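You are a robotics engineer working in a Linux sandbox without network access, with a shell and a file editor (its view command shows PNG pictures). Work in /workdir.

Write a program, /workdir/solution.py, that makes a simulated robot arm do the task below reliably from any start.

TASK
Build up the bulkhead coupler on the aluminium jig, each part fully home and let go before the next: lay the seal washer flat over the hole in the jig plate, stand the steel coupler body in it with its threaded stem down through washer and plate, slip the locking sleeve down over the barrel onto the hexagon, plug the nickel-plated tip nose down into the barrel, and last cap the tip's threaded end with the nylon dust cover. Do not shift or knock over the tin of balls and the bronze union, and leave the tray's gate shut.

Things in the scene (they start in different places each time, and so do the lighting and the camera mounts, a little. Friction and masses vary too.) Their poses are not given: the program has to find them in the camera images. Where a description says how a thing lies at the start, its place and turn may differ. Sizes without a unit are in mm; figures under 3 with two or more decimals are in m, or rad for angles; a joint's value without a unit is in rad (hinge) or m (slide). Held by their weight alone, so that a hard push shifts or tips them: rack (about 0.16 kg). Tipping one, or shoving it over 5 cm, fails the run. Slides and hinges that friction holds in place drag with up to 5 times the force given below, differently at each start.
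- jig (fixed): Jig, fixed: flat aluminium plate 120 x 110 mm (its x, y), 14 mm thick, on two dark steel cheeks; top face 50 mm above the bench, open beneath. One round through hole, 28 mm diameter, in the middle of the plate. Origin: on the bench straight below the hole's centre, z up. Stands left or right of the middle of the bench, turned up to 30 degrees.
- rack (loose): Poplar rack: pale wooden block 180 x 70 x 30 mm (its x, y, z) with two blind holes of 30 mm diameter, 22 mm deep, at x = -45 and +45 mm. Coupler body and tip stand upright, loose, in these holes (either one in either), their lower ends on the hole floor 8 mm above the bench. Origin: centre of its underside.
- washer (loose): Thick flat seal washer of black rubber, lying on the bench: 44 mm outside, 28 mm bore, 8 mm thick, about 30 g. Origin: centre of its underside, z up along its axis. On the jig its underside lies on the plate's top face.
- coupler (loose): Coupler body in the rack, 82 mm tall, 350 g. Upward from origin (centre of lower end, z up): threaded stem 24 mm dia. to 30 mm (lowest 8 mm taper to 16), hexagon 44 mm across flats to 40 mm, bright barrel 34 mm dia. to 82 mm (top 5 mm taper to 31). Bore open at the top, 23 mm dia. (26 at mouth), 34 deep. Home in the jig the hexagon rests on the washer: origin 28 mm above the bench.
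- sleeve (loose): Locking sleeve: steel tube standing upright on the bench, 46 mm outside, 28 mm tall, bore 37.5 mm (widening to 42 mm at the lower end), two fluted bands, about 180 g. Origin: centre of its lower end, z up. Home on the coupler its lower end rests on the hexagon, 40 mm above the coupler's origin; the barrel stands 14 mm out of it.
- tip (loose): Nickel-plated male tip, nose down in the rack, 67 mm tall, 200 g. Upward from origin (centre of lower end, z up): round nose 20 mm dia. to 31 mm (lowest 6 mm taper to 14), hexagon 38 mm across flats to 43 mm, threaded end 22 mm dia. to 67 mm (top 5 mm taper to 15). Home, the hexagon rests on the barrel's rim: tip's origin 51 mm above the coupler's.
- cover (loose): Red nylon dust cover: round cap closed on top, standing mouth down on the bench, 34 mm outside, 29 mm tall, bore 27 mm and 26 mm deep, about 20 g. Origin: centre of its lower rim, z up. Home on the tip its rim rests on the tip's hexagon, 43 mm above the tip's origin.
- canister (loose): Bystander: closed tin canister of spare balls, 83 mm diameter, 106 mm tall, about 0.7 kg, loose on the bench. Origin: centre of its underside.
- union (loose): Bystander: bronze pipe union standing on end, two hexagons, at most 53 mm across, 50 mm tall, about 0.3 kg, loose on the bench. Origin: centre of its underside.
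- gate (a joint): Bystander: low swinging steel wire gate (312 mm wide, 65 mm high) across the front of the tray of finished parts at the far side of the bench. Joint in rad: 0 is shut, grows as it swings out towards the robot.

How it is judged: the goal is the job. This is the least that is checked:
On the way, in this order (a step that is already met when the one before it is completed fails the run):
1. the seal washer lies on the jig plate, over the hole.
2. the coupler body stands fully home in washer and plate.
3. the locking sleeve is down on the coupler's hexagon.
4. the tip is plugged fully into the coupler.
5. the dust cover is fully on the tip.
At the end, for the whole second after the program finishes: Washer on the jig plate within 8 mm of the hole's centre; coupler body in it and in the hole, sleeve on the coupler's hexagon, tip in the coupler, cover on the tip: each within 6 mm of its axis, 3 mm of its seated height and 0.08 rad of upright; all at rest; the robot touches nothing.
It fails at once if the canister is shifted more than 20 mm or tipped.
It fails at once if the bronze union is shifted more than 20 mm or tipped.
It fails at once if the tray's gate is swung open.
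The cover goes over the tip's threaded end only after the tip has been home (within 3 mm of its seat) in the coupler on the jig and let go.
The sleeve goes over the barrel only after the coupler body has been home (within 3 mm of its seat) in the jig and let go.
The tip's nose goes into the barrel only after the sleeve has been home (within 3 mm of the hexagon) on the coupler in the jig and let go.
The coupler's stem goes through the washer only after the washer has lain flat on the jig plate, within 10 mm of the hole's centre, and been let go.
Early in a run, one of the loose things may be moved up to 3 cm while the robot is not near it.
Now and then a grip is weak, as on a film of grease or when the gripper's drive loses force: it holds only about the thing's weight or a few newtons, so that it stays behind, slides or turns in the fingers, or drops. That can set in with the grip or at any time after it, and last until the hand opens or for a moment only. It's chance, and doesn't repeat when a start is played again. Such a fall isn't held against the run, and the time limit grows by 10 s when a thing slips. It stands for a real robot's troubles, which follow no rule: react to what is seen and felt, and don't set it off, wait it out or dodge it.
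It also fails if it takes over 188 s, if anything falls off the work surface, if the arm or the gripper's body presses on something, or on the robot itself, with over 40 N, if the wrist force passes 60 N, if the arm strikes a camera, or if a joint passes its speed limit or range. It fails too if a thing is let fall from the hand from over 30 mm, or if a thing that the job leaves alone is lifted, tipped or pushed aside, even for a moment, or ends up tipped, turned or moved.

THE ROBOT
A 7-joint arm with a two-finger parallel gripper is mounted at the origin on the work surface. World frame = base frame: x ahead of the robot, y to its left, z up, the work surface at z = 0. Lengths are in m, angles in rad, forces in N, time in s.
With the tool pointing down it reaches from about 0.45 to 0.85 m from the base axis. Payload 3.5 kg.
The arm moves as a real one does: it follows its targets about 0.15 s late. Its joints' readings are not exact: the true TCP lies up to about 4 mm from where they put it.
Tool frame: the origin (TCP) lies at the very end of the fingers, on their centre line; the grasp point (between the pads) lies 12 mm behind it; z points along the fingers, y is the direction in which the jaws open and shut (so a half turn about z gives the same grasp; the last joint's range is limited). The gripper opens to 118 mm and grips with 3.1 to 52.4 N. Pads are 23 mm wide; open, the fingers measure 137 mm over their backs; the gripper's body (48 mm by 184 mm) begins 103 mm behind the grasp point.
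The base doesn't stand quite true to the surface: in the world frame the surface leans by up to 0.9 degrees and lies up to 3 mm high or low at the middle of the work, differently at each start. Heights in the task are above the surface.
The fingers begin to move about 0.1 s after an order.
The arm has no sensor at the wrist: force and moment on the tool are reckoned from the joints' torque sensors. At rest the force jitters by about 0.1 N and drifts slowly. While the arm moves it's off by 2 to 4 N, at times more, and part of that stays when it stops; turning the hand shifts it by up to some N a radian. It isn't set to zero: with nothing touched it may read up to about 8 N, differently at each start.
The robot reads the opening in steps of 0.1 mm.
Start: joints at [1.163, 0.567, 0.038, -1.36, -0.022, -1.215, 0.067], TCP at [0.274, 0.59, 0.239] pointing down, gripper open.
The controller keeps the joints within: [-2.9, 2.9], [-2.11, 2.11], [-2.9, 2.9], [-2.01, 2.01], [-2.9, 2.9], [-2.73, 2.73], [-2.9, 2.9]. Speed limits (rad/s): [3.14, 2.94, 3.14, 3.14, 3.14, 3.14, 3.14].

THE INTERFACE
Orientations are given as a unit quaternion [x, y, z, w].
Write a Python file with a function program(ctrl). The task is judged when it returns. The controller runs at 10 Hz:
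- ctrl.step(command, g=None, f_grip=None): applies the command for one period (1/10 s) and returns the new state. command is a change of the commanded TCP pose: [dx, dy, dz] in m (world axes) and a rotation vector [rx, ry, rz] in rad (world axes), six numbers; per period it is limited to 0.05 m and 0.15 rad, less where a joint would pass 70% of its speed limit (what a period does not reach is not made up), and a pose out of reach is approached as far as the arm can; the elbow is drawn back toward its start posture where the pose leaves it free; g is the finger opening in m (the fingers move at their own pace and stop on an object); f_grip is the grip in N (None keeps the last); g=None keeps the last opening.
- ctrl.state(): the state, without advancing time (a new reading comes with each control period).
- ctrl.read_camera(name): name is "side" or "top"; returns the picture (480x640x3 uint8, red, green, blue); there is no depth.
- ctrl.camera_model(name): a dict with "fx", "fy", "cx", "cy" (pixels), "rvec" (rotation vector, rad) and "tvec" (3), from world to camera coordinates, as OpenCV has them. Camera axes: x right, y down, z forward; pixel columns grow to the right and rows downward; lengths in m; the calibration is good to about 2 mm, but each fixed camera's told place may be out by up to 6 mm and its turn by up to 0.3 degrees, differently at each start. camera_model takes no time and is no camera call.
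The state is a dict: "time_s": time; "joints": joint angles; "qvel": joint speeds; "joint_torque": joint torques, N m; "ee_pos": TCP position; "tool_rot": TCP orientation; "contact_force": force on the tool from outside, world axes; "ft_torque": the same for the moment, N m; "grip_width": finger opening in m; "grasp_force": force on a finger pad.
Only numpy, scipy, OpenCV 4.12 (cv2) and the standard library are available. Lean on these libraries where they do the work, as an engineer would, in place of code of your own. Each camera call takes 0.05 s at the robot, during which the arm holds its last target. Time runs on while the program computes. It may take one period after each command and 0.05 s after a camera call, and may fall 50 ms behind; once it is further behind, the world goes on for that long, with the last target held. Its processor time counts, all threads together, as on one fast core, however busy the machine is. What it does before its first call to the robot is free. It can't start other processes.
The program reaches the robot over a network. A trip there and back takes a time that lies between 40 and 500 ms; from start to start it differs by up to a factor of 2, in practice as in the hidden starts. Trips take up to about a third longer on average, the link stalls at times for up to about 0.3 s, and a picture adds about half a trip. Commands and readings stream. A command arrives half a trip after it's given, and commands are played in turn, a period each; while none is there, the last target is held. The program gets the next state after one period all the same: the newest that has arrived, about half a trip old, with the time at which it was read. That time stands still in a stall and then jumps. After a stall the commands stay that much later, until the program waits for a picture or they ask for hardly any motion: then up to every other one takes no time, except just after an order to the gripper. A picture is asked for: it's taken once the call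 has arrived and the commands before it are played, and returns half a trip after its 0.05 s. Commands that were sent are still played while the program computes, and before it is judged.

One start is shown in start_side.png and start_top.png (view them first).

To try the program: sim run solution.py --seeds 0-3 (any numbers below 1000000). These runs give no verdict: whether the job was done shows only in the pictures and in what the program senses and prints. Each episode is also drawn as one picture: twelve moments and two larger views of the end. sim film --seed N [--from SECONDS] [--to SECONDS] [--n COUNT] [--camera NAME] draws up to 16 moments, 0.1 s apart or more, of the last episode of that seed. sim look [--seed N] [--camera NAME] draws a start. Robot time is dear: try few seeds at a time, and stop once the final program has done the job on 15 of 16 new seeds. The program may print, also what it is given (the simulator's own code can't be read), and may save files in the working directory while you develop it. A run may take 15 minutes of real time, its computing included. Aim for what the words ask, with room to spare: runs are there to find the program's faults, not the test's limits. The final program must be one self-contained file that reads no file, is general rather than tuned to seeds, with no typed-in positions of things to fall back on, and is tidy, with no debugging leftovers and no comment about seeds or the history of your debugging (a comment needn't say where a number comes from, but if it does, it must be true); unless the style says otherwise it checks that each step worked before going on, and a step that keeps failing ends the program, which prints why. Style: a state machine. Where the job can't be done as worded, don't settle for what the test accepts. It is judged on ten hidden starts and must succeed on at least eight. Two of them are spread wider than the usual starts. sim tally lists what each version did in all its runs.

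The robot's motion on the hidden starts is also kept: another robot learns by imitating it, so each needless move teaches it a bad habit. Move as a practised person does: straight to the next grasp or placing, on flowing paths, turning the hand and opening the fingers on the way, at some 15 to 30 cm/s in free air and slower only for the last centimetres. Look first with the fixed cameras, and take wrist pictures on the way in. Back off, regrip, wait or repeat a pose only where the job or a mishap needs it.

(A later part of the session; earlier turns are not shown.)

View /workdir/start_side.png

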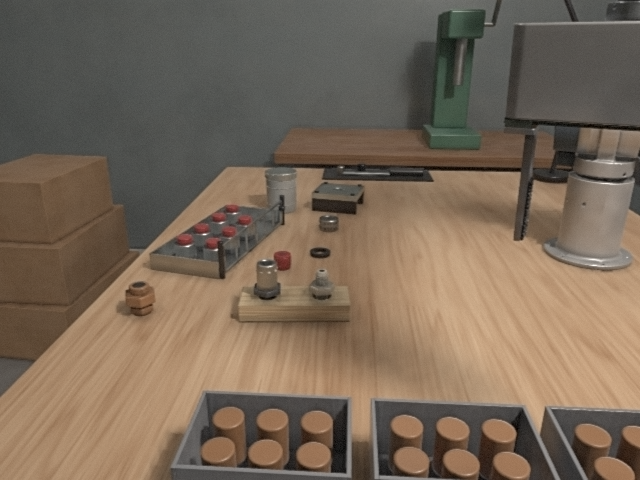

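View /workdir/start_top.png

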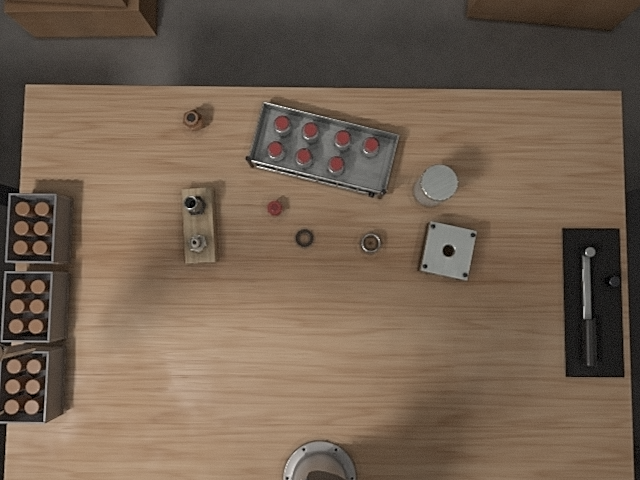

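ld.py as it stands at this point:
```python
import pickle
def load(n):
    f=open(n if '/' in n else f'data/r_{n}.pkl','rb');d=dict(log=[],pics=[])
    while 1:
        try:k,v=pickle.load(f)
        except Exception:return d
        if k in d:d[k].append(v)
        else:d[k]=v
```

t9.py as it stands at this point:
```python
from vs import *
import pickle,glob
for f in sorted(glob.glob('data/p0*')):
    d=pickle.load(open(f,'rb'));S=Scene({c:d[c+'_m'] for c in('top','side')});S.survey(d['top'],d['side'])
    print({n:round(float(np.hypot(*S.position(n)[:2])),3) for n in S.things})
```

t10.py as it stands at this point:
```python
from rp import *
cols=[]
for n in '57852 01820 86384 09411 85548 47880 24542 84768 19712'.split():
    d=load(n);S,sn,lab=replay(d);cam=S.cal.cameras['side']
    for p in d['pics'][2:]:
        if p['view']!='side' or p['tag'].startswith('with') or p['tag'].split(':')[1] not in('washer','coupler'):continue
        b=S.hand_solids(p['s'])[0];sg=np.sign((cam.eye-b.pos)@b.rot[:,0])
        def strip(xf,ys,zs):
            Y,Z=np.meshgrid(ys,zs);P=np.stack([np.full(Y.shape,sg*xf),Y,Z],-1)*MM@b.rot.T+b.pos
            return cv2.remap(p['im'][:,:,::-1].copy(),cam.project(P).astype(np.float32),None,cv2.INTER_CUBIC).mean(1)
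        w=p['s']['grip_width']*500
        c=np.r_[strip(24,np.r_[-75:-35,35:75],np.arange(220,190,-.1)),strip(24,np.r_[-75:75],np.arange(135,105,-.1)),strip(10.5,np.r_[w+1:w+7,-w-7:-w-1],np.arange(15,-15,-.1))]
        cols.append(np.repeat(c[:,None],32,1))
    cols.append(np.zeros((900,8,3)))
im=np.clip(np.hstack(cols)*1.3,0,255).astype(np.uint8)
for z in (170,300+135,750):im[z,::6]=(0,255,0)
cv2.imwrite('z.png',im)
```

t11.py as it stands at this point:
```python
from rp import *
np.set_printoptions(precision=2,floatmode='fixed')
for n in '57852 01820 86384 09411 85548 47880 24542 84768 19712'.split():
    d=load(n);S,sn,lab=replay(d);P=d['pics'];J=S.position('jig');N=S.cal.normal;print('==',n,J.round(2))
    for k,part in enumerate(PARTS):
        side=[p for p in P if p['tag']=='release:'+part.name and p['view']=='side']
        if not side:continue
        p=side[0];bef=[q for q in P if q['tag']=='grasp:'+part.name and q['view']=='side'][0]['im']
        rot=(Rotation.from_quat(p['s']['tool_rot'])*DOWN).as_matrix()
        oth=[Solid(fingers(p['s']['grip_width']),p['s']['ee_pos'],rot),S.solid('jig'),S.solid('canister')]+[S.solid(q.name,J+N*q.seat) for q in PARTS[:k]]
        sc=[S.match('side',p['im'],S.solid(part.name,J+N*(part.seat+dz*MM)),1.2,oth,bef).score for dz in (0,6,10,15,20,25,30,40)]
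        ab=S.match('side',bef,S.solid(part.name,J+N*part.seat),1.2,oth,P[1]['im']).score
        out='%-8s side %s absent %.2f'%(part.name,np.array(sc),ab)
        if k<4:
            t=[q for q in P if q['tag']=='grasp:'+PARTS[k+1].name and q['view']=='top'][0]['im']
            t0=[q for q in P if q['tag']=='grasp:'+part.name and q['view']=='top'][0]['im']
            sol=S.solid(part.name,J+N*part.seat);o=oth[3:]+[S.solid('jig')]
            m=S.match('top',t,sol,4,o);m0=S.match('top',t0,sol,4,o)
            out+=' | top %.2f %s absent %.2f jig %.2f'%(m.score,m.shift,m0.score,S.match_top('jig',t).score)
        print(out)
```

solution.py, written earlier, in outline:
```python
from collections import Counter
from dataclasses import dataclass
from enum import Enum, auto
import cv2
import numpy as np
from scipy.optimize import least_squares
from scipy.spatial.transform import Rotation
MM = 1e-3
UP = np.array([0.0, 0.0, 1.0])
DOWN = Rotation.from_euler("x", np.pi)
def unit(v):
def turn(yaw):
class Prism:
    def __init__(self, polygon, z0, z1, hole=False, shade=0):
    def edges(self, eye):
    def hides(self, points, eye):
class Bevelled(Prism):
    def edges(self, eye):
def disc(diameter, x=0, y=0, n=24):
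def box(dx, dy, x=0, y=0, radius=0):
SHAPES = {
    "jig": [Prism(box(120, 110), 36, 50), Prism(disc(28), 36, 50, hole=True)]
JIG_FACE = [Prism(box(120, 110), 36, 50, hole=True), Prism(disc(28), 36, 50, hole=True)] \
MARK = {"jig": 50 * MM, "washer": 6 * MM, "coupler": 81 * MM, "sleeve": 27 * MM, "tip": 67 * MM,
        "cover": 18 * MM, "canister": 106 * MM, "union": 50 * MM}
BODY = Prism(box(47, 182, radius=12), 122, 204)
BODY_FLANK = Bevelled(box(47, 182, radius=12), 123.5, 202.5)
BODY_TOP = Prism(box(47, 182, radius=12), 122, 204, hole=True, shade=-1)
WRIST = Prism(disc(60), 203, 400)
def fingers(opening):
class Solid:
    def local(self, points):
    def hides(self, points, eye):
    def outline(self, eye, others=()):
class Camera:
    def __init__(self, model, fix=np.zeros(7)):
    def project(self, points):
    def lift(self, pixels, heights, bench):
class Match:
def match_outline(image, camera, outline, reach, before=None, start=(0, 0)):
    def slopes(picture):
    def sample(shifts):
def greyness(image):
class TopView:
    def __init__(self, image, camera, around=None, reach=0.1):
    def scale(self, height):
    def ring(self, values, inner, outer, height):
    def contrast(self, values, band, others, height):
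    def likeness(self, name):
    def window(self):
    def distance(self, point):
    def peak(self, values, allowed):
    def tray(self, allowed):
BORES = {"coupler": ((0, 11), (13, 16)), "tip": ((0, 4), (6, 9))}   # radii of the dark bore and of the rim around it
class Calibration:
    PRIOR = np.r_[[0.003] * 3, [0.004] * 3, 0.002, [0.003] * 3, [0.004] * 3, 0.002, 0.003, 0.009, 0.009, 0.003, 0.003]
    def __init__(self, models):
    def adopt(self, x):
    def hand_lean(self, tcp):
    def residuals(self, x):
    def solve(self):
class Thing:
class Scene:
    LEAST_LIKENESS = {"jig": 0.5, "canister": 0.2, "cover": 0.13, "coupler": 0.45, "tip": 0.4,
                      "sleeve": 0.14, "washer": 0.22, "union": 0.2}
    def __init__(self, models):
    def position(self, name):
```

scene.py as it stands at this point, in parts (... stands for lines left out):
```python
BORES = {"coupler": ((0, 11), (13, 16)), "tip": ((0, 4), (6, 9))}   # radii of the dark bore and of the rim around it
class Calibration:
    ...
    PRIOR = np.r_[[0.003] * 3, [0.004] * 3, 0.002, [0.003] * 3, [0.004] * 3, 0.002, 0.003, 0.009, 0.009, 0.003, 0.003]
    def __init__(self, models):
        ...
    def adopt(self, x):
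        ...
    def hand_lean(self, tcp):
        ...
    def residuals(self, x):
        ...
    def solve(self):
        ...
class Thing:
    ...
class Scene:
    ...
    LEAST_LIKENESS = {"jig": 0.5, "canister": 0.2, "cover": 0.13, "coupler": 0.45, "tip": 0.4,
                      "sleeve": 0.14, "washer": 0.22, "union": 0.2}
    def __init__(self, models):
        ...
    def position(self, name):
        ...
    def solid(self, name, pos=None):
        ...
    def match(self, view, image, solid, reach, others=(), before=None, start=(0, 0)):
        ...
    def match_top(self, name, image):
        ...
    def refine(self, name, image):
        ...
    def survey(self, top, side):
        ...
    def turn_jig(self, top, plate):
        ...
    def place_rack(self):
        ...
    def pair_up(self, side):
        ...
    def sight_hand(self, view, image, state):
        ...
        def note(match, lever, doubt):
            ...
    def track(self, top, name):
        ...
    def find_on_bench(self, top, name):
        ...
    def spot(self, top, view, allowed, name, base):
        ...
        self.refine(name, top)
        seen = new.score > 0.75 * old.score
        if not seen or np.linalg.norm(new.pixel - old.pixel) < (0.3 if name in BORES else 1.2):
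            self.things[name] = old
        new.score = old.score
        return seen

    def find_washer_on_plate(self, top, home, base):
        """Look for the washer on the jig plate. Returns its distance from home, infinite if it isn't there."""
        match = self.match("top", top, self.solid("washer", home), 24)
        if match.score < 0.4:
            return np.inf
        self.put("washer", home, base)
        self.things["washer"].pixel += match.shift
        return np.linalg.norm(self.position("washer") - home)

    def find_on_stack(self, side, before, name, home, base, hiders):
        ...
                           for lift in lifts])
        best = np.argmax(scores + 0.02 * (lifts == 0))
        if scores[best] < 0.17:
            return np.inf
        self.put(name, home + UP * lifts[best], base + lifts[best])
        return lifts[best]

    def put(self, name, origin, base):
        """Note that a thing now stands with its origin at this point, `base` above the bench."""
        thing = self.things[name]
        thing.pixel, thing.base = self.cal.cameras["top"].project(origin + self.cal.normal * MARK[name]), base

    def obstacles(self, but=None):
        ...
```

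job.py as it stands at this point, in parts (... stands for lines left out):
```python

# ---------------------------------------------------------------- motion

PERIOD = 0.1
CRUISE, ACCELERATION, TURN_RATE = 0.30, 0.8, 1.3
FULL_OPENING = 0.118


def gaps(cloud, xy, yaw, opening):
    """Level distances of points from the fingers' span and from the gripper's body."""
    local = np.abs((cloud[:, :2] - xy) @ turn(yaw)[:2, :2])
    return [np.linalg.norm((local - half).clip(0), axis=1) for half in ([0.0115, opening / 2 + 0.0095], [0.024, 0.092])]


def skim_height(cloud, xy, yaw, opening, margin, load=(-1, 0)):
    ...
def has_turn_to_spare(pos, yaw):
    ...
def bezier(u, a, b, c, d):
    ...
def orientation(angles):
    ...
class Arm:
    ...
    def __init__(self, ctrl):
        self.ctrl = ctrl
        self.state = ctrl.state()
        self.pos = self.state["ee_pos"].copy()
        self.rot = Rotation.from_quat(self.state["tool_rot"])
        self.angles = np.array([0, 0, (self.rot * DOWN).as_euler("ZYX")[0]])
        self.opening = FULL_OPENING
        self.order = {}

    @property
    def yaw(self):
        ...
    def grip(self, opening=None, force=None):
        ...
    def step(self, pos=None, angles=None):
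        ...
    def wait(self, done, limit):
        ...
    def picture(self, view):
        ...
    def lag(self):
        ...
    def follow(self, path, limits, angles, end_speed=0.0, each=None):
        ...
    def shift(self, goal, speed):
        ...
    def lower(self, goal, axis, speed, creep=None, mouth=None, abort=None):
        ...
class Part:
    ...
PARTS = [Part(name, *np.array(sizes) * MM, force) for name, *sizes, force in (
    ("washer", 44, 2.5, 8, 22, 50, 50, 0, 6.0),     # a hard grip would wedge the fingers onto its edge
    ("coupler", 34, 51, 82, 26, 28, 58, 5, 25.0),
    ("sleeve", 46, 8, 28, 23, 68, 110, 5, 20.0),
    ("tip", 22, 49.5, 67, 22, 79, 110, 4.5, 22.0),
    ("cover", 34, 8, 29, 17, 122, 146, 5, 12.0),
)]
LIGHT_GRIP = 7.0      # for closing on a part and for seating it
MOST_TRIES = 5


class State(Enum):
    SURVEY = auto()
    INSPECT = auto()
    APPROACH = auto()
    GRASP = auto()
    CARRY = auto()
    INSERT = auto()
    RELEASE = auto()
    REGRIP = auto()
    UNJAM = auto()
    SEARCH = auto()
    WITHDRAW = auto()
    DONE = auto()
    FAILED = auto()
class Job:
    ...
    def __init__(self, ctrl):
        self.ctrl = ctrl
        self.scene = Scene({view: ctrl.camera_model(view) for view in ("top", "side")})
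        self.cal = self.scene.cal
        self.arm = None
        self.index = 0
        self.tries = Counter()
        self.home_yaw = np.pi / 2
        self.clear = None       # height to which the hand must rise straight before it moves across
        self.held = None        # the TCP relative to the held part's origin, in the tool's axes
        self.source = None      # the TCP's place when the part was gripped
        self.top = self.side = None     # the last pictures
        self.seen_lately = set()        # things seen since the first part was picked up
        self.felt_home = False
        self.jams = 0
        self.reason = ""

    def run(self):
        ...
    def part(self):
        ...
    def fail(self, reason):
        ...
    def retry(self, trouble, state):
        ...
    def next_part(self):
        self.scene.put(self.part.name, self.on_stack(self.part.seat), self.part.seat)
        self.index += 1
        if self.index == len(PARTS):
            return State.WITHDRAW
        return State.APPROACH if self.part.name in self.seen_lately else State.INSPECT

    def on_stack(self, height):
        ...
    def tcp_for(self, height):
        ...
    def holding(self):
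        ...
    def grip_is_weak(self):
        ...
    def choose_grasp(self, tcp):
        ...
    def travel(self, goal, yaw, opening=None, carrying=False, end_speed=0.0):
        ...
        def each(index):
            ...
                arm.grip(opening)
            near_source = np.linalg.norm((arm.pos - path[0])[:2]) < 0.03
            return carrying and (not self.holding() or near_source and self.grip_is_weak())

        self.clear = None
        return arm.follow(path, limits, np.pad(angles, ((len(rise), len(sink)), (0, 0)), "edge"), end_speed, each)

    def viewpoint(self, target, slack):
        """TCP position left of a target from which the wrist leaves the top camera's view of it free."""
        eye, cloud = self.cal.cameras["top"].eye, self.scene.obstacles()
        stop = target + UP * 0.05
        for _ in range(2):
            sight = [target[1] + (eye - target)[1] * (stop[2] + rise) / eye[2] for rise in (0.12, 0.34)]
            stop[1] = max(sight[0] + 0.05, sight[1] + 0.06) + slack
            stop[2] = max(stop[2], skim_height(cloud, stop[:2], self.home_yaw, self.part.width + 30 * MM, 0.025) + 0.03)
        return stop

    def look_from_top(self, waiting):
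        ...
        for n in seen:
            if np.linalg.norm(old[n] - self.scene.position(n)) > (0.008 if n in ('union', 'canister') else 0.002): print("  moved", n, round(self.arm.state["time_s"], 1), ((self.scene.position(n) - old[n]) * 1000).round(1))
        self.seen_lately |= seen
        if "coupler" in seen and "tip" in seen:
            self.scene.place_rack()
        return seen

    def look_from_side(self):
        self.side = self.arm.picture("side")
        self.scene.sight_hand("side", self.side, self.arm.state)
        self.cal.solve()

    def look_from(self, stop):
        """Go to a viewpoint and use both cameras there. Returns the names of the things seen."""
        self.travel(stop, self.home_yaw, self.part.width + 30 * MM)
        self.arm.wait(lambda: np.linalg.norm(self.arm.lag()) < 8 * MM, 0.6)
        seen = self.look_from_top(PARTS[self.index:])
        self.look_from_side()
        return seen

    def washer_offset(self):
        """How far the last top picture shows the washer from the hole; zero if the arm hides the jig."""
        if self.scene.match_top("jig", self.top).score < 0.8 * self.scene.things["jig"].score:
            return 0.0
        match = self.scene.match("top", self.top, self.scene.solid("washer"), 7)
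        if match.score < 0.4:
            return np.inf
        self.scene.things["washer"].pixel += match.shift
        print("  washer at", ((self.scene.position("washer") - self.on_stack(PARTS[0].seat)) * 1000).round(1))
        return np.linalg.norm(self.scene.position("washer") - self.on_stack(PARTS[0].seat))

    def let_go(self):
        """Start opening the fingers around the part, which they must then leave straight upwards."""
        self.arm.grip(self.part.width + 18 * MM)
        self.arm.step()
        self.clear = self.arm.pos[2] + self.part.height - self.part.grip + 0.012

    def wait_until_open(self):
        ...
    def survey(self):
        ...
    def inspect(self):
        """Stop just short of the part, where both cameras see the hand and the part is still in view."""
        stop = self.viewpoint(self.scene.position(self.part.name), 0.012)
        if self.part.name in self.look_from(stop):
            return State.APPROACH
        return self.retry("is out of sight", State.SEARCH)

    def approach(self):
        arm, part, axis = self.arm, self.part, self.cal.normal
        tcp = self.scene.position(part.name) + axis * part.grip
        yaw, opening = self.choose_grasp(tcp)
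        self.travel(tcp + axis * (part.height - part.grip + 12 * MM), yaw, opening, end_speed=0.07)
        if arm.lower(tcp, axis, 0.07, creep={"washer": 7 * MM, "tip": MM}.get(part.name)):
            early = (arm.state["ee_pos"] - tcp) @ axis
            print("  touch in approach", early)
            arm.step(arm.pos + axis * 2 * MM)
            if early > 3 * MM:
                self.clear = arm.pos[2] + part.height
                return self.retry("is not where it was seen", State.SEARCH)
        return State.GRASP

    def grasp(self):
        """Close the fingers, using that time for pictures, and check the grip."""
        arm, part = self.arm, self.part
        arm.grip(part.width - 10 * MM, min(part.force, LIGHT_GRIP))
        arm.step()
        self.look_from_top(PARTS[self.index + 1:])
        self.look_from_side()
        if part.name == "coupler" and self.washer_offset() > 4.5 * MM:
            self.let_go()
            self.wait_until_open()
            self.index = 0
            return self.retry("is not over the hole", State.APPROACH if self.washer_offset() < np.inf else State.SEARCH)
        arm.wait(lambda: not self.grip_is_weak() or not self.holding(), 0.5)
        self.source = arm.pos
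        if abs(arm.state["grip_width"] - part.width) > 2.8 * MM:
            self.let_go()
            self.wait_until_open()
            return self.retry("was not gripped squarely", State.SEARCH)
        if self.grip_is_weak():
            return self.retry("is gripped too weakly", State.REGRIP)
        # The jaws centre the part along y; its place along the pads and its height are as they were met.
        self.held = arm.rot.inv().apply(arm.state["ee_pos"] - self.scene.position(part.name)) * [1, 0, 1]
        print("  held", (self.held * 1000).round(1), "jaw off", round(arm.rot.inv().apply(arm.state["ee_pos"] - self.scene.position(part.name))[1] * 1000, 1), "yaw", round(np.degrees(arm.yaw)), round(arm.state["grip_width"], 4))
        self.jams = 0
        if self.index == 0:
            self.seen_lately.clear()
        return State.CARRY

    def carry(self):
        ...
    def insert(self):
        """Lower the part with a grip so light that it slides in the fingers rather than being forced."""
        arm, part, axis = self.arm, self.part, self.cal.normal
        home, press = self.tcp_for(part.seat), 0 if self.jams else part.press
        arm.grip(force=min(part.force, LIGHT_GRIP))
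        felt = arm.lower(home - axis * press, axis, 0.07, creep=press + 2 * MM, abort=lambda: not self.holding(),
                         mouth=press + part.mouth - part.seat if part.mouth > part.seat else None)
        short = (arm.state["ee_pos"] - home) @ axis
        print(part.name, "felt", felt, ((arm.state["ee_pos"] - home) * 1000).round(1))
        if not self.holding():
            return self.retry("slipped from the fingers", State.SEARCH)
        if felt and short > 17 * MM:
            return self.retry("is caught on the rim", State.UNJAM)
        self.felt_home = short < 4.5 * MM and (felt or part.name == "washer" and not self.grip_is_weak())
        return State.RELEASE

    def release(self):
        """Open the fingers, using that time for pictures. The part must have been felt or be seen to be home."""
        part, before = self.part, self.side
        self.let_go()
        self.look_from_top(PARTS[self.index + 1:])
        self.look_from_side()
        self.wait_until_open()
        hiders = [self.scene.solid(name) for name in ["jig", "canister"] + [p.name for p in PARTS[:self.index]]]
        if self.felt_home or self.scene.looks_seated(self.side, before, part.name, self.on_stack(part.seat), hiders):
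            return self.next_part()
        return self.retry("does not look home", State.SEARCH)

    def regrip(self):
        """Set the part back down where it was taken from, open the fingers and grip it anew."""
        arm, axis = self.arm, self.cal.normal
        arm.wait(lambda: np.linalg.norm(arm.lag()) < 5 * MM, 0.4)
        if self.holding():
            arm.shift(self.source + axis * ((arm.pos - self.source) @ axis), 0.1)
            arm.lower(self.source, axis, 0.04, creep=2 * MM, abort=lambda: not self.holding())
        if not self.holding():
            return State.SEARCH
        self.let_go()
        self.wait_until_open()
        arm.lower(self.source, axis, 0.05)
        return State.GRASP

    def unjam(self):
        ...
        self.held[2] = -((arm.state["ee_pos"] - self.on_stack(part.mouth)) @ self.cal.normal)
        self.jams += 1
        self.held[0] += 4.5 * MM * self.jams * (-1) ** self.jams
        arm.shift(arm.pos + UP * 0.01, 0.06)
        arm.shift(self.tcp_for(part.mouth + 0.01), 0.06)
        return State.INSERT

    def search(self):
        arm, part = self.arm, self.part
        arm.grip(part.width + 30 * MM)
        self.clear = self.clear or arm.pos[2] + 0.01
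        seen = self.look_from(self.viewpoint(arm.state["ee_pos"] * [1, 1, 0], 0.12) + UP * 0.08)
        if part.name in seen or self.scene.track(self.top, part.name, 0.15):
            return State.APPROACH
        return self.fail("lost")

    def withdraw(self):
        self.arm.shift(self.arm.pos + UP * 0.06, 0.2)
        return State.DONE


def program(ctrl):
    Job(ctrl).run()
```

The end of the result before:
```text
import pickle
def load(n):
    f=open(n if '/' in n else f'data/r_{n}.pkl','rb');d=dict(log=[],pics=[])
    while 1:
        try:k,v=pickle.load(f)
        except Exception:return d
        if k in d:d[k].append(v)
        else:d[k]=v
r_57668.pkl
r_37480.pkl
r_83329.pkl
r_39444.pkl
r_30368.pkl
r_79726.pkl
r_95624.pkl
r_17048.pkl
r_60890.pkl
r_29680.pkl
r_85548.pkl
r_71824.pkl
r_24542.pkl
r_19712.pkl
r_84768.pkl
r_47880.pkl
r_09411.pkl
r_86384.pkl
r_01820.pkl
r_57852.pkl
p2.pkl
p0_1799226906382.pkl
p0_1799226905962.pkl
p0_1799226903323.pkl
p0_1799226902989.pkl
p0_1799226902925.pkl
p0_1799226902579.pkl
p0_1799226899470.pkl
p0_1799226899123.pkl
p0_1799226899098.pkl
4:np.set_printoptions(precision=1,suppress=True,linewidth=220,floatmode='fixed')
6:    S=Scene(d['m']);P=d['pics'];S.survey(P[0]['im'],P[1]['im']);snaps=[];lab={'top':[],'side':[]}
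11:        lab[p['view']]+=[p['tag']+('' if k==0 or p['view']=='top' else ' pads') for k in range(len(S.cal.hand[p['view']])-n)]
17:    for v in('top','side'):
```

```bash
cd /workdir && cat > t9.py <<'P'
import sys,time,numpy as np
from solution import *
from ld import load
np.set_printoptions(precision=2,suppress=True,linewidth=220)
for n in sys.argv[1:]:
    d=load(n);P=d['pics'];S=Scene(d['m']);S.survey(P[0]['im'],P[1]['im'])
    def at(p):
        S.cal.adopt(p['x']);S.things={k:Thing(**t) for k,t in p['things'].items()}
    stack=lambda h:S.position('jig')+S.cal.normal*h
    out=[]
    for p in P[2:]:
        if p['view']=='top' and p['tag'] in('inspect:washer','grasp:washer','grasp:coupler'):
            at(p);m=S.match('top',p['im'],S.solid('washer',stack(.05)),24);t=time.process_time();o=S.find_washer_on_plate(p['im'],stack(.05),.05)
            out.append(f"{p['tag'][:9]} {m.score:.2f} {o*1000:.1f} ({(time.process_time()-t)*1000:.0f}ms)")
    print(n,*out,sep=' | ')
    sd=[p for p in P[2:] if p['view']=='side'];out=[]
    for i,part in enumerate(PARTS):
        g=[k for k,p in enumerate(sd) if p['tag']=='grasp:'+part.name];r=[k for k,p in enumerate(sd) if p['tag']=='release:'+part.name]
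        if not g or not r:continue
        def f(k):
            if k>=len(sd):return '-'
            at(sd[k]);h=[S.solid(x) for x in['jig','canister']+[q.name for q in PARTS[:i]]]
            sc=[S.match('side',sd[k]['im'],S.solid(part.name,stack(part.seat+l*MM)),1.2,h,sd[g[-1]]['im']).score for l in(0,14,22,30,40)]
            return f'{sc[0]:.2f}/{max(sc[1:]):.2f}'
        out.append(f"{part.name[:3]} rel {f(r[-1])} later {f(r[-1]+1)} none {f(g[-1]-1)}")
    print('   ',*out,sep=' | ')
    p=[p for p in P if p['tag']=='inspect:washer' and p['view']=='top'][0];out=[]
    for name in('washer','sleeve','cover'):
        at(p);true=S.position(name);S.things[name].pixel=S.things[name].pixel+[60,40];t=time.process_time()
        ok=S.find_on_bench(p['im'],name);out.append(f"{name} {ok} {np.linalg.norm(S.position(name)-true)*1000:.0f} {(time.process_time()-t)*1000:.0f}ms")
    p=[p for p in P if p['tag']=='release:cover' and p['view']=='top']
    if p:
      for name in('washer','sleeve','cover'):
        at(p[0]);out.append(f"gone:{S.find_on_bench(p[0]['im'],name)}")
    print('   ',*out,sep=' | ')
P
python3 t9.py $(ls -t data | grep ^r_ | head -14 | grep -oP '\d+')
```

```text
57668 | inspect:w 0.29 inf (47ms) | grasp:was 0.28 inf (50ms) | grasp:cou 0.57 2.4 (62ms)
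    | was rel 0.61/0.19 later 0.05/0.06 none 0.03/0.05 | cou rel 0.51/0.39 later 0.48/0.36 none 0.35/0.30 | sle rel 0.52/0.28 later 0.08/0.10 none 0.33/0.28 | tip rel 0.49/0.38 later 0.10/0.21 none 0.31/0.38 | cov rel 0.34/0.31 later - none 0.36/0.36
    | washer True 0 28ms | sleeve True 28 31ms | cover True 0 31ms | gone:False | gone:False | gone:False
37480 | inspect:w 0.30 inf (61ms) | grasp:was 0.29 inf (49ms) | grasp:cou 0.59 2.9 (49ms)
    | was rel 0.61/0.19 later 0.06/0.06 none 0.05/0.12 | cou rel 0.36/0.35 later 0.40/0.38 none 0.26/0.43 | sle rel 0.42/0.25 later 0.42/0.23 none 0.20/0.22 | tip rel 0.52/0.33 later 0.51/0.25 none 0.11/0.12 | cov rel 0.49/0.24 later - none 0.10/0.07
    | washer True 0 27ms | sleeve True 0 34ms | cover True 0 36ms | gone:False | gone:False | gone:False
83329 | inspect:w 0.27 inf (50ms) | grasp:was 0.29 inf (63ms) | grasp:cou 0.51 1.8 (62ms)
    | was rel 0.28/0.21 later 0.29/0.23 none 0.18/0.20 | cou rel 0.35/0.26 later 0.29/0.21 none 0.11/0.12 | sle rel 0.56/0.33 later 0.25/0.17 none 0.29/0.34 | tip rel 0.39/0.30 later 0.07/0.16 none 0.36/0.27 | cov rel 0.47/0.26 later - none 0.24/0.28
    | washer True 0 29ms | sleeve True 0 33ms | cover True 14 32ms | gone:False | gone:False | gone:False
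39444 | inspect:w 0.29 inf (64ms) | grasp:was 0.28 inf (61ms) | grasp:cou 0.55 2.0 (62ms)
    | was rel 0.33/0.14 later 0.39/0.14 none 0.06/0.06 | cou rel 0.39/0.21 later 0.39/0.19 none 0.08/0.08 | sle rel 0.51/0.25 later 0.51/0.26 none 0.21/0.23 | tip rel 0.40/0.28 later 0.45/0.19 none 0.10/0.13 | cov rel 0.56/0.20 later - none 0.11/0.14
    | washer True 0 29ms | sleeve True 0 32ms | cover False 175 31ms | gone:False | gone:False | gone:False
30368 | inspect:w 0.24 inf (50ms) | grasp:was 0.24 inf (49ms) | grasp:cou 0.49 1.6 (61ms)
    | was rel 0.28/0.15 later 0.26/0.14 none 0.07/0.10 | cou rel 0.43/0.22 later 0.41/0.18 none 0.08/0.09 | sle rel 0.47/0.26 later 0.45/0.27 none 0.27/0.25 | tip rel 0.44/0.33 later 0.42/0.20 none 0.12/0.15 | cov rel 0.63/0.24 later - none 0.06/0.07
    | washer True 22 28ms | sleeve False 173 33ms | cover True 0 35ms | gone:False | gone:False | gone:False
79726 | inspect:w 0.25 inf (41ms) | grasp:was 0.25 inf (47ms) | grasp:cou 0.52 1.3 (51ms)
    | was rel 0.36/0.35 later 0.18/0.05 none 0.18/0.30 | cou rel 0.31/0.28 later 0.19/0.18 none 0.29/0.29 | sle rel 0.36/0.44 later 0.39/0.44 none 0.37/0.45 | tip rel 0.47/0.24 later 0.07/0.15 none 0.13/0.11 | cov rel 0.41/0.18 later - none 0.04/0.20
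    | washer True 0 35ms | sleeve True 0 43ms | cover True 0 43ms | gone:False | gone:False | gone:False
95624 | inspect:w 0.31 inf (50ms) | grasp:was 0.28 inf (48ms) | grasp:cou 0.56 1.2 (52ms)
    | was rel 0.54/0.27 later 0.52/0.22 none 0.07/0.05 | cou rel 0.50/0.20 later 0.49/0.20 none 0.08/0.10 | sle rel 0.49/0.26 later 0.48/0.25 none 0.25/0.25 | tip rel 0.41/0.28 later 0.41/0.27 none 0.12/0.12 | cov rel 0.44/0.28 later - none 0.10/0.13
    | washer True 27 28ms | sleeve False 172 31ms | cover False 177 31ms | gone:False | gone:False | gone:False
17048 | inspect:w 0.29 inf (72ms) | grasp:was 0.30 inf (61ms) | grasp:cou 0.56 1.3 (48ms)
    | was rel 0.60/0.23 later 0.05/0.06 none 0.20/0.33 | cou rel 0.49/0.36 later 0.49/0.34 none 0.40/0.39 | sle rel 0.56/0.32 later 0.16/0.13 none 0.25/0.26 | tip rel 0.49/0.42 later 0.53/0.43 none 0.47/0.44 | cov rel 0.34/0.23 later - none 0.14/0.13
    | washer True 0 33ms | sleeve True 22 37ms | cover True 1 34ms | gone:False | gone:False | gone:False
60890 | inspect:w 0.25 inf (47ms) | grasp:was 0.26 inf (51ms) | grasp:cou 0.53 2.4 (48ms)
    | was rel 0.29/0.24 later 0.11/0.06 none 0.07/0.09 | cou rel 0.25/0.21 later 0.27/0.20 none 0.21/0.22 | sle rel 0.38/0.27 later 0.08/0.08 none 0.22/0.28 | tip rel 0.50/0.27 later 0.48/0.27 none 0.09/0.07 | cov rel 0.28/0.09 later - none 0.18/0.17
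    | washer True 0 33ms | sleeve True 0 38ms | cover True 1 39ms | gone:False | gone:False | gone:False
29680 | inspect:w 0.29 inf (62ms) | grasp:was 0.29 inf (63ms) | grasp:cou 0.52 2.3 (51ms)
    | was rel 0.36/0.15 later 0.40/0.19 none 0.23/0.05 | cou rel 0.40/0.27 later 0.21/0.17 none 0.11/0.09 | sle rel 0.49/0.53 later 0.36/0.51 none 0.41/0.53 | tip rel 0.35/0.24 later 0.42/0.22 none 0.19/0.11 | cov rel 0.41/0.17 later - none 0.16/0.10
    | washer True 1 30ms | sleeve True 0 35ms | cover True 0 34ms | gone:False | gone:False | gone:False
85548 | inspect:w 0.24 inf (63ms) | grasp:was 0.24 inf (64ms) | grasp:cou 0.55 3.0 (63ms)
    | was rel 0.27/0.19 later 0.27/0.25 none 0.09/0.22 | cou rel 0.18/0.18 later 0.12/0.12 none 0.12/0.15 | sle rel 0.38/0.33 later 0.08/0.08 none 0.37/0.35 | tip rel 0.52/0.28 later 0.35/0.18 none 0.17/0.18 | cov rel 0.34/0.11 later - none 0.25/0.18
    | washer True 0 33ms | sleeve True 23 33ms | cover False 176 30ms | gone:False | gone:False | gone:False
71824 | inspect:w 0.28 inf (58ms) | grasp:was 0.31 inf (46ms) | grasp:cou 0.48 1.8 (47ms)
    | was rel 0.25/0.17 later 0.32/0.16 none 0.07/0.08 | cou rel 0.32/0.21 later 0.32/0.21 none 0.10/0.15 | sle rel 0.45/0.28 later 0.44/0.27 none 0.20/0.25 | tip rel 0.35/0.23 later 0.40/0.20 none 0.12/0.12 | cov rel 0.47/0.19 later - none 0.14/0.11
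    | washer True 0 30ms | sleeve True 0 35ms | cover True 0 39ms | gone:False | gone:False | gone:False
24542 | inspect:w 0.25 inf (61ms) | grasp:was 0.25 inf (77ms) | grasp:cou 0.49 1.2 (62ms)
    | was rel 0.34/0.12 later 0.28/0.22 none 0.07/0.08 | cou rel 0.29/0.21 later 0.30/0.21 none 0.19/0.24 | sle rel 0.35/0.20 later 0.26/0.15 none 0.17/0.19 | tip rel 0.41/0.21 later 0.24/0.16 none 0.15/0.17 | cov rel 0.30/0.09 later - none 0.27/0.12
    | washer True 1 32ms | sleeve False 174 38ms | cover False 170 36ms | gone:False | gone:False | gone:False
19712 | inspect:w 0.25 inf (60ms) | grasp:was 0.26 inf (76ms) | grasp:cou 0.60 3.6 (63ms)
    | was rel 0.26/0.18 later 0.11/0.10 none 0.08/0.26 | cou rel 0.19/0.20 later 0.05/0.17 none 0.20/0.21 | sle rel 0.39/0.35 later 0.07/0.08 none 0.33/0.35 | tip rel 0.48/0.25 later 0.06/0.28 none 0.19/0.15 | cov rel 0.31/0.09 later 0.32/0.10 none 0.24/0.21
    | washer True 24 30ms | sleeve True 1 34ms | cover False 175 33ms | gone:False | gone:False | gone:False
```

```bash
cd /workdir && cat > t10.py <<'P'
import sys,time,numpy as np
from solution import *
from ld import load
np.set_printoptions(precision=2,suppress=True,linewidth=220)
tiles=[]
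for n in sys.argv[1:]:
    d=load(n);P=d['pics'];S=Scene(d['m']);S.survey(P[0]['im'],P[1]['im'])
    def at(p):
        S.cal.adopt(p['x']);S.things={k:Thing(**t) for k,t in p['things'].items()}
    stack=lambda h:S.position('jig')+S.cal.normal*h
    out=[];row=[]
    for i,part in enumerate(PARTS):
      o=part.name[:3]
      for view in('side','top'):
        sd=[p for p in P[2:] if p['view']==view]
        g=[k for k,p in enumerate(sd) if p['tag']=='grasp:'+part.name];r=[k for k,p in enumerate(sd) if p['tag']=='release:'+part.name]
        if not g or not r:continue
        def f(k):
            if k>=len(sd):return ' -  '
            at(sd[k]);h=[S.solid(x) for x in['jig','canister']+[q.name for q in PARTS[:i]]]
            sc=S.match(view,sd[k]['im'],S.solid(part.name,stack(part.seat)),1.2,h,S.first[view]).score
            return f'{sc:.2f}'
        o+=f" {view[0]} {f(r[-1]+1)}/{f(g[-1])}"
        if view=='top':
            u,v=S.cal.cameras['top'].project(stack(.1)).astype(int);row.append(cv2.resize(sd[g[-1]]['im'][v-40:v+40,u-40:u+40],None,fx=2,fy=2,interpolation=cv2.INTER_CUBIC))
        else:
            u,v=S.cal.cameras['side'].project(stack(.1)).astype(int);row.append(cv2.resize(sd[g[-1]]['im'][v-40:v+40,u-40:u+40],None,fx=2,fy=2,interpolation=cv2.INTER_CUBIC))
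      out.append(o)
    if len(row)==10:tiles.append(np.hstack(row))
    print(n,*out,sep=' | ')
print(S.cal.cameras['side'].eye,S.cal.cameras['top'].eye)
cv2.imwrite('z.png',np.vstack(tiles[:6])[...,::-1])
P
python3 t10.py $(ls -t data | grep ^r_ | head -14 | grep -oP '\d+')
```

View /workdir/z.png

```text
57668 | was s 0.05/0.08 t 0.57/0.09 | cou s 0.46/0.06 t 0.67/0.51 | sle s 0.08/0.37 t 0.62/0.66 | tip s 0.11/0.08 t 0.59/0.53 | cov s  -  /0.06 t  -  /0.35
37480 | was s 0.06/0.06 t 0.58/0.05 | cou s 0.39/0.07 t 0.69/0.46 | sle s 0.48/0.32 t 0.59/0.57 | tip s 0.52/0.19 t 0.62/0.47 | cov s  -  /0.27 t  -  /0.36
83329 | was s 0.30/0.14 t 0.51/0.04 | cou s 0.29/0.14 t 0.60/0.52 | sle s 0.26/0.28 t 0.55/0.54 | tip s 0.08/0.17 t 0.61/0.55 | cov s  -  /0.06 t  -  /0.34
39444 | was s 0.39/0.06 t 0.55/0.04 | cou s 0.39/0.14 t 0.65/0.48 | sle s 0.53/0.22 t 0.55/0.56 | tip s 0.46/0.15 t 0.56/0.50 | cov s  -  /0.19 t  -  /0.33
30368 | was s 0.26/0.07 t 0.49/0.06 | cou s 0.42/0.08 t 0.58/0.44 | sle s 0.48/0.21 t 0.45/0.51 | tip s 0.43/0.15 t 0.53/0.45 | cov s  -  /0.17 t  -  /0.25
79726 | was s 0.18/0.19 t 0.51/0.07 | cou s 0.18/0.05 t 0.54/0.43 | sle s 0.39/0.41 t 0.48/0.46 | tip s 0.07/0.18 t 0.52/0.46 | cov s  -  /0.04 t  -  /0.19
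95624 | was s 0.52/0.06 t 0.56/0.09 | cou s 0.50/0.12 t 0.64/0.45 | sle s 0.55/0.25 t 0.56/0.57 | tip s 0.42/0.18 t 0.58/0.48 | cov s  -  /0.16 t  -  /0.31
17048 | was s 0.05/0.24 t 0.56/0.04 | cou s 0.46/0.07 t 0.66/0.51 | sle s 0.16/0.35 t 0.52/0.58 | tip s 0.48/0.09 t 0.53/0.48 | cov s  -  /0.22 t  -  /0.29
60890 | was s 0.11/0.09 t 0.53/0.09 | cou s 0.26/0.07 t 0.64/0.47 | sle s 0.08/0.28 t 0.55/0.54 | tip s 0.45/0.07 t 0.55/0.53 | cov s  -  /0.28 t  -  /0.33
29680 | was s 0.38/0.05 t 0.52/0.05 | cou s 0.21/0.15 t 0.61/0.48 | sle s 0.37/0.31 t 0.54/0.50 | tip s 0.44/0.28 t 0.55/0.49 | cov s  -  /0.21 t  -  /0.31
85548 | was s 0.27/0.11 t 0.55/0.09 | cou s 0.13/0.12 t 0.51/0.40 | sle s 0.08/0.18 t 0.52/0.43 | tip s 0.32/0.11 t 0.45/0.44 | cov s  -  /0.17 t  -  /0.22
71824 | was s 0.32/0.10 t 0.48/0.15 | cou s 0.34/0.12 t 0.56/0.41 | sle s 0.45/0.23 t 0.48/0.48 | tip s 0.42/0.23 t 0.51/0.50 | cov s  -  /0.22 t  -  /0.23
24542 | was s 0.28/0.07 t 0.48/0.06 | cou s 0.30/0.10 t 0.58/0.42 | sle s 0.24/0.29 t 0.47/0.49 | tip s 0.25/0.16 t 0.50/0.47 | cov s  -  /0.11 t  -  /0.22
19712 | was s 0.13/0.10 t 0.59/0.10 | cou s 0.05/0.09 t 0.62/0.40 | sle s 0.09/0.08 t 0.54/0.52 | tip s 0.07/0.06 t 0.50/0.48 | cov s 0.32/0.05 t  -  /0.27
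[0.52 1.1  0.41] [0.46 0.01 1.2 ]
```

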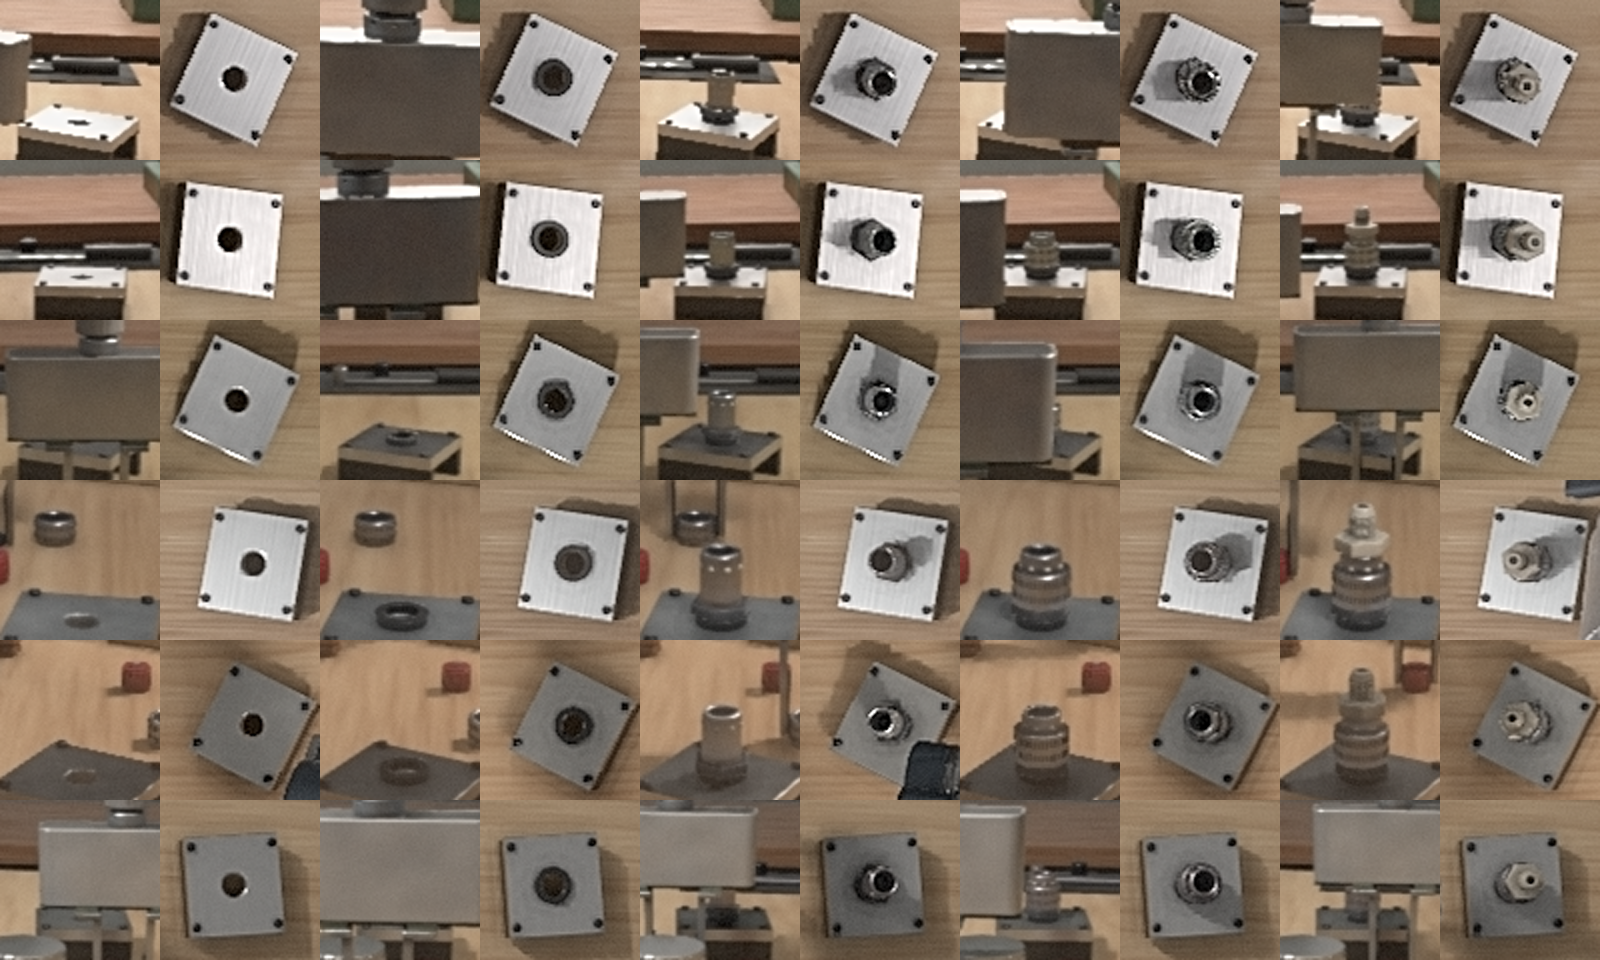

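```bash
cd /workdir && grep -c "felt" all.txt; grep -B1 "seated?" all.txt; cat > t11.py <<'P'
import sys,time,numpy as np
from solution import *
from ld import load
np.set_printoptions(precision=2,suppress=True,linewidth=220)
for n in sys.argv[1:]:
    d=load(n);P=d['pics'];S=Scene(d['m']);S.survey(P[0]['im'],P[1]['im'])
    def at(p):
        S.cal.adopt(p['x']);S.things={k:Thing(**t) for k,t in p['things'].items()}
    stack=lambda h:S.position('jig')+S.cal.normal*h
    sd=[p for p in P[2:] if p['view']=='top'];out=[]
    for i,part in enumerate(PARTS[1:4],1):
        g=[k for k,p in enumerate(sd) if p['tag']=='grasp:'+part.name];r=[k for k,p in enumerate(sd) if p['tag']=='release:'+part.name]
        if not g or not r or r[-1]+1>=len(sd):continue
        p=sd[r[-1]+1];at(p);h=[S.solid(x) for x in['jig']+[q.name for q in PARTS[:i]]]
        noisy=np.clip(sd[g[-1]]['im']*1.03+np.random.randn(480,640,3)*3,0,255).astype(np.uint8)
        f=lambda im,l:S.match('top',im,S.solid(part.name,stack(part.seat+l*MM)),1.2,h,sd[g[-1]]['im']).score
        out.append(f"{part.name[:3]} {np.array([f(p['im'],l) for l in(0,14,22,30,40)])} neg {f(noisy,0):.2f}")
    print(n,*out,sep=' | ')
P
python3 t11.py $(ls -t data | grep ^r_ | head -14 | grep -oP '\d+')
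```

```text
40
57668 | cou [0.59 0.58 0.56 0.52 0.47] neg 0.13 | sle [0.52 0.52 0.48 0.49 0.46] neg 0.13 | tip [0.54 0.51 0.44 0.37 0.37] neg 0.12
37480 | cou [0.62 0.56 0.41 0.31 0.26] neg 0.13 | sle [0.53 0.53 0.45 0.39 0.32] neg 0.14 | tip [0.56 0.43 0.37 0.33 0.27] neg 0.12
83329 | cou [0.52 0.51 0.52 0.5  0.45] neg 0.12 | sle [0.48 0.52 0.51 0.48 0.44] neg 0.13 | tip [0.58 0.57 0.56 0.54 0.47] neg 0.13
39444 | cou [0.57 0.57 0.47 0.4  0.26] neg 0.12 | sle [0.49 0.48 0.45 0.45 0.37] neg 0.14 | tip [0.49 0.38 0.31 0.3  0.25] neg 0.13
30368 | cou [0.52 0.49 0.42 0.34 0.29] neg 0.12 | sle [0.44 0.4  0.4  0.35 0.33] neg 0.13 | tip [0.49 0.48 0.41 0.33 0.29] neg 0.12
79726 | cou [0.49 0.49 0.46 0.36 0.29] neg 0.13 | sle [0.4  0.42 0.39 0.39 0.38] neg 0.14 | tip [0.5  0.45 0.37 0.29 0.28] neg 0.13
95624 | cou [0.55 0.54 0.51 0.45 0.36] neg 0.12 | sle [0.46 0.5  0.45 0.44 0.41] neg 0.14 | tip [0.53 0.48 0.39 0.33 0.32] neg 0.12
17048 | cou [0.52 0.5  0.46 0.4  0.33] neg 0.12 | sle [0.45 0.45 0.45 0.4  0.42] neg 0.14 | tip [0.48 0.42 0.35 0.3  0.3 ] neg 0.13
60890 | cou [0.5  0.49 0.43 0.36 0.3 ] neg 0.13 | sle [0.5  0.5  0.45 0.44 0.37] neg 0.13 | tip [0.47 0.41 0.34 0.29 0.3 ] neg 0.12
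29680 | cou [0.54 0.5  0.41 0.32 0.25] neg 0.13 | sle [0.46 0.46 0.44 0.43 0.32] neg 0.13 | tip [0.49 0.39 0.32 0.3  0.25] neg 0.12
85548 | cou [0.47 0.43 0.36 0.29 0.2 ] neg 0.13 | sle [0.45 0.41 0.42 0.36 0.33] neg 0.13 | tip [0.43 0.26 0.23 0.21 0.19] neg 0.12
71824 | cou [0.49 0.48 0.43 0.38 0.29] neg 0.12 | sle [0.44 0.42 0.41 0.36 0.34] neg 0.13 | tip [0.5  0.38 0.31 0.28 0.25] neg 0.12
24542 | cou [0.52 0.5  0.47 0.39 0.32] neg 0.12 | sle [0.44 0.43 0.44 0.43 0.35] neg 0.13 | tip [0.48 0.37 0.3  0.28 0.26] neg 0.13
19712 | cou [0.53 0.48 0.37 0.33 0.24] neg 0.13 | sle [0.49 0.45 0.44 0.37 0.33] neg 0.12 | tip [0.48 0.35 0.29 0.28 0.25] neg 0.12
```

```bash
cd /workdir && python3 - <<'P'
def sub(t,a,b):
    assert t.count(a)==1,(t.count(a),a)
    return t.replace(a,b)
def between(t,a,b,new):
    i=t.index(a);j=t.index(b,i);return t[:i]+new+t[j:]
s=open('scene.py').read()
s=between(s,'    def find_washer_on_plate','    def put(self','''    def find_on_plate(self, top, name, home, base, reach):
        """Look for a part on the bare jig plate. Returns its distance from home, infinite if it isn't there."""
        match = self.match("top", top, self.solid(name, home), reach)
        if match.score < 0.4:
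            return np.inf
        self.put(name, home, base)
        self.things[name].pixel += match.shift
        return np.linalg.norm(self.position(name) - home)

    def find_on_stack(self, top, side, bare, name, home, base, perch, below):
        """Look for a part at home, or perched higher on the parts below it; the top picture `bare` is without it.

        Returns its distance from home, infinite if it isn't there."""
        hiders = [self.solid(other) for other in ["jig", "canister", *below]]
        solids = [self.solid(name, home + UP * lift) for lift in (0, perch)]
        from_top = np.array([self.match("top", top, solid, 1.5, hiders, bare).score for solid in solids])
        if from_top.max() < 0.28:
            return np.inf
        from_side = [self.match("side", side, solid, 1.5, hiders, self.first["side"]).score for solid in solids]
        lift = perch * np.argmax(from_top + from_side)
        self.put(name, home + UP * lift, base + lift)
        return lift

''')
s=s.rstrip('\n')+'\n'
open('scene.py','w').write('\n'+s.lstrip('\n').join(['','']) +'\n' if 0 else s+'\n')

j=open('job.py').read()
j=sub(j,'''        self.seen_lately = set()        # things''','''        self.bare = None                # top picture of the stack from before the present part was carried
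        self.seen_lately = set()        # things''')
j=sub(j,'''        self.index += 1
''','''        self.index, self.bare = self.index + 1, None
''')
j=sub(j,'''        self.order = {}

    @property''','''        self.start = self.pos
        self.order = {}

    @property''')
j=between(j,'    def viewpoint(self','    def look_from_side','''    def viewpoint(self, target, slack, height):
        """TCP position left of a target from which the wrist leaves the top camera's view of it free."""
        eye, cloud = self.cal.cameras["top"].eye, self.scene.obstacles()
        stop = target + UP * height
        for _ in range(2):
            sight = [target[1] + (eye - target)[1] * (stop[2] + rise) / eye[2] for rise in (0.12, 0.34)]
            stop[1] = max(sight[0] + 0.05, sight[1] + 0.06) + slack
            stop[:2] *= np.clip(np.hypot(*stop[:2]), *REACH) / np.hypot(*stop[:2])
            skim = skim_height(cloud, stop[:2], self.home_yaw, self.part.width + 30 * MM, 0.025)
            stop[2] = max(stop[2], skim + 0.03)
        return stop

    def look_from_top(self, waiting):
        """Update the calibration and the places of the waiting parts and the bystanders. Returns those seen."""
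        self.top = self.arm.picture("top")
        self.scene.sight_hand("top", self.top, self.arm.state)
        names = [part.name for part in waiting] + ["canister", "union"]
        seen = {name for name in names if self.scene.track(self.top, name)}
        self.seen_lately |= seen
        if "coupler" in seen and "tip" in seen:
            self.scene.place_rack()
        return seen

''')
j=sub(j,'FULL_OPENING = 0.118\n','FULL_OPENING = 0.118\nREACH = (0.40, 0.82)\n')
j=between(j,'    def washer_offset(self','    def let_go','''    def washer_offset(self, reach):
        """How far the last top picture shows the washer from the hole; infinite if it isn't on the plate."""
        seat = PARTS[0].seat
        return self.scene.find_on_plate(self.top, "washer", self.on_stack(seat), seat, reach)

    def offset_from_home(self):
        """How far the last pictures show the present part from home; infinite if it isn't on the jig."""
        part = self.part
        if part.name == "washer":
            return self.washer_offset(24)
        if self.bare is None:
            return np.inf
        return self.scene.find_on_stack(self.top, self.side, self.bare, part.name, self.on_stack(part.seat),
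                                        part.seat, part.mouth - part.seat, [p.name for p in PARTS[:self.index]])

    def jig_in_view(self):
        return self.scene.match_top("jig", self.top).score > 0.8 * self.scene.things["jig"].score

''')
j=sub(j,'self.viewpoint(self.scene.position(self.part.name), 0.012)','self.viewpoint(self.scene.position(self.part.name), 0.012, 0.05)')
j=sub(j,'''            print("  touch in approach", early)\n''','')
j=between(j,'        if part.name == "coupler" and self.washer_offset','        arm.wait(lambda: not self.grip_is_weak()','''        offset = self.washer_offset(7) if part.name == "coupler" and self.jig_in_view() else 0.0
        if offset > HOME_TOLERANCE:
            self.let_go()
            self.wait_until_open()
            self.index = 0
            return self.retry("is not over the hole", State.APPROACH if offset < np.inf else State.SEARCH)
''')
j=between(j,'        print("  held"','        self.jams = 0\n        if self.index','')
j=sub(j,'''        self.jams = 0
        if self.index == 0''','''        self.bare, self.jams = self.top, 0
        if self.index == 0''')
j=between(j,'        print(part.name, "felt"','        if not self.holding():\n            return self.retry("slipped','')
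j=sub(j,'if felt and short > 17 * MM:','if felt and short > 17 * MM and self.jams < 2:')
j=sub(j,'short < 4.5 * MM and','short < HOME_TOLERANCE and')
j=sub(j,'MOST_TRIES = 5\n','HOME_TOLERANCE = 4.5 * MM     # allows for the error of the arm and the cameras\nMOST_TRIES = 5\n')
j=between(j,'    def release(self','    def regrip','''    def release(self):
        """Open the fingers, using that time for pictures. A part that wasn't felt to be home must be seen to be."""
        self.let_go()
        self.look_from_top(PARTS[self.index + 1:])
        self.look_from_side()
        self.wait_until_open()
        return self.next_part() if self.felt_home else self.retry("was not felt to be home", State.SEARCH)

''')
j=between(j,'    def search(self','def program','''    def search(self):
        """Stand back, farther if need be, and look for the part: where it was, on the jig, all over the bench."""
        arm, part = self.arm, self.part
        arm.grip(part.width + 30 * MM)
        self.clear = self.clear or arm.pos[2] + part.height - part.grip + 0.012
        for stop in (self.viewpoint(arm.state["ee_pos"] * [1, 1, 0], 0.08, 0.24), arm.start):
            in_place = part.name in self.look_from(stop)
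            offset = self.offset_from_home() if self.jig_in_view() else np.inf
            if offset < HOME_TOLERANCE and not (in_place and self.scene.things[part.name].base < part.seat):
                return self.next_part()
            if in_place or offset < np.inf or part.name not in BORES and self.scene.find_on_bench(self.top, part.name):
                return State.APPROACH
        return self.fail(f"the {part.name} is not to be found standing upright")

    def withdraw(self):
        if self.clear:
            self.arm.shift(self.arm.pos + UP * 0.06, 0.2)
        return State.DONE


''')
open('job.py','w').write(j)
P
grep -n "def search" -A16 job.py
```

```text
473:    def search(self):
474-        """Stand back, farther if need be, and look for the part: where it was, on the jig, all over the bench."""
475-        arm, part = self.arm, self.part
476-        arm.grip(part.width + 30 * MM)
477-        self.clear = self.clear or arm.pos[2] + part.height - part.grip + 0.012
478-        for stop in (self.viewpoint(arm.state["ee_pos"] * [1, 1, 0], 0.08, 0.24), arm.start):
479-            in_place = part.name in self.look_from(stop)
480-            offset = self.offset_from_home() if self.jig_in_view() else np.inf
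481-            if offset < HOME_TOLERANCE and not (in_place and self.scene.things[part.name].base < part.seat):
482-                return self.next_part()
483-            if in_place or offset < np.inf or part.name not in BORES and self.scene.find_on_bench(self.top, part.name):
484-                return State.APPROACH
485-        return self.fail(f"the {part.name} is not to be found standing upright")
486-
487-    def withdraw(self):
488-        if self.clear:
489-            self.arm.shift(self.arm.pos + UP * 0.06, 0.2)
```

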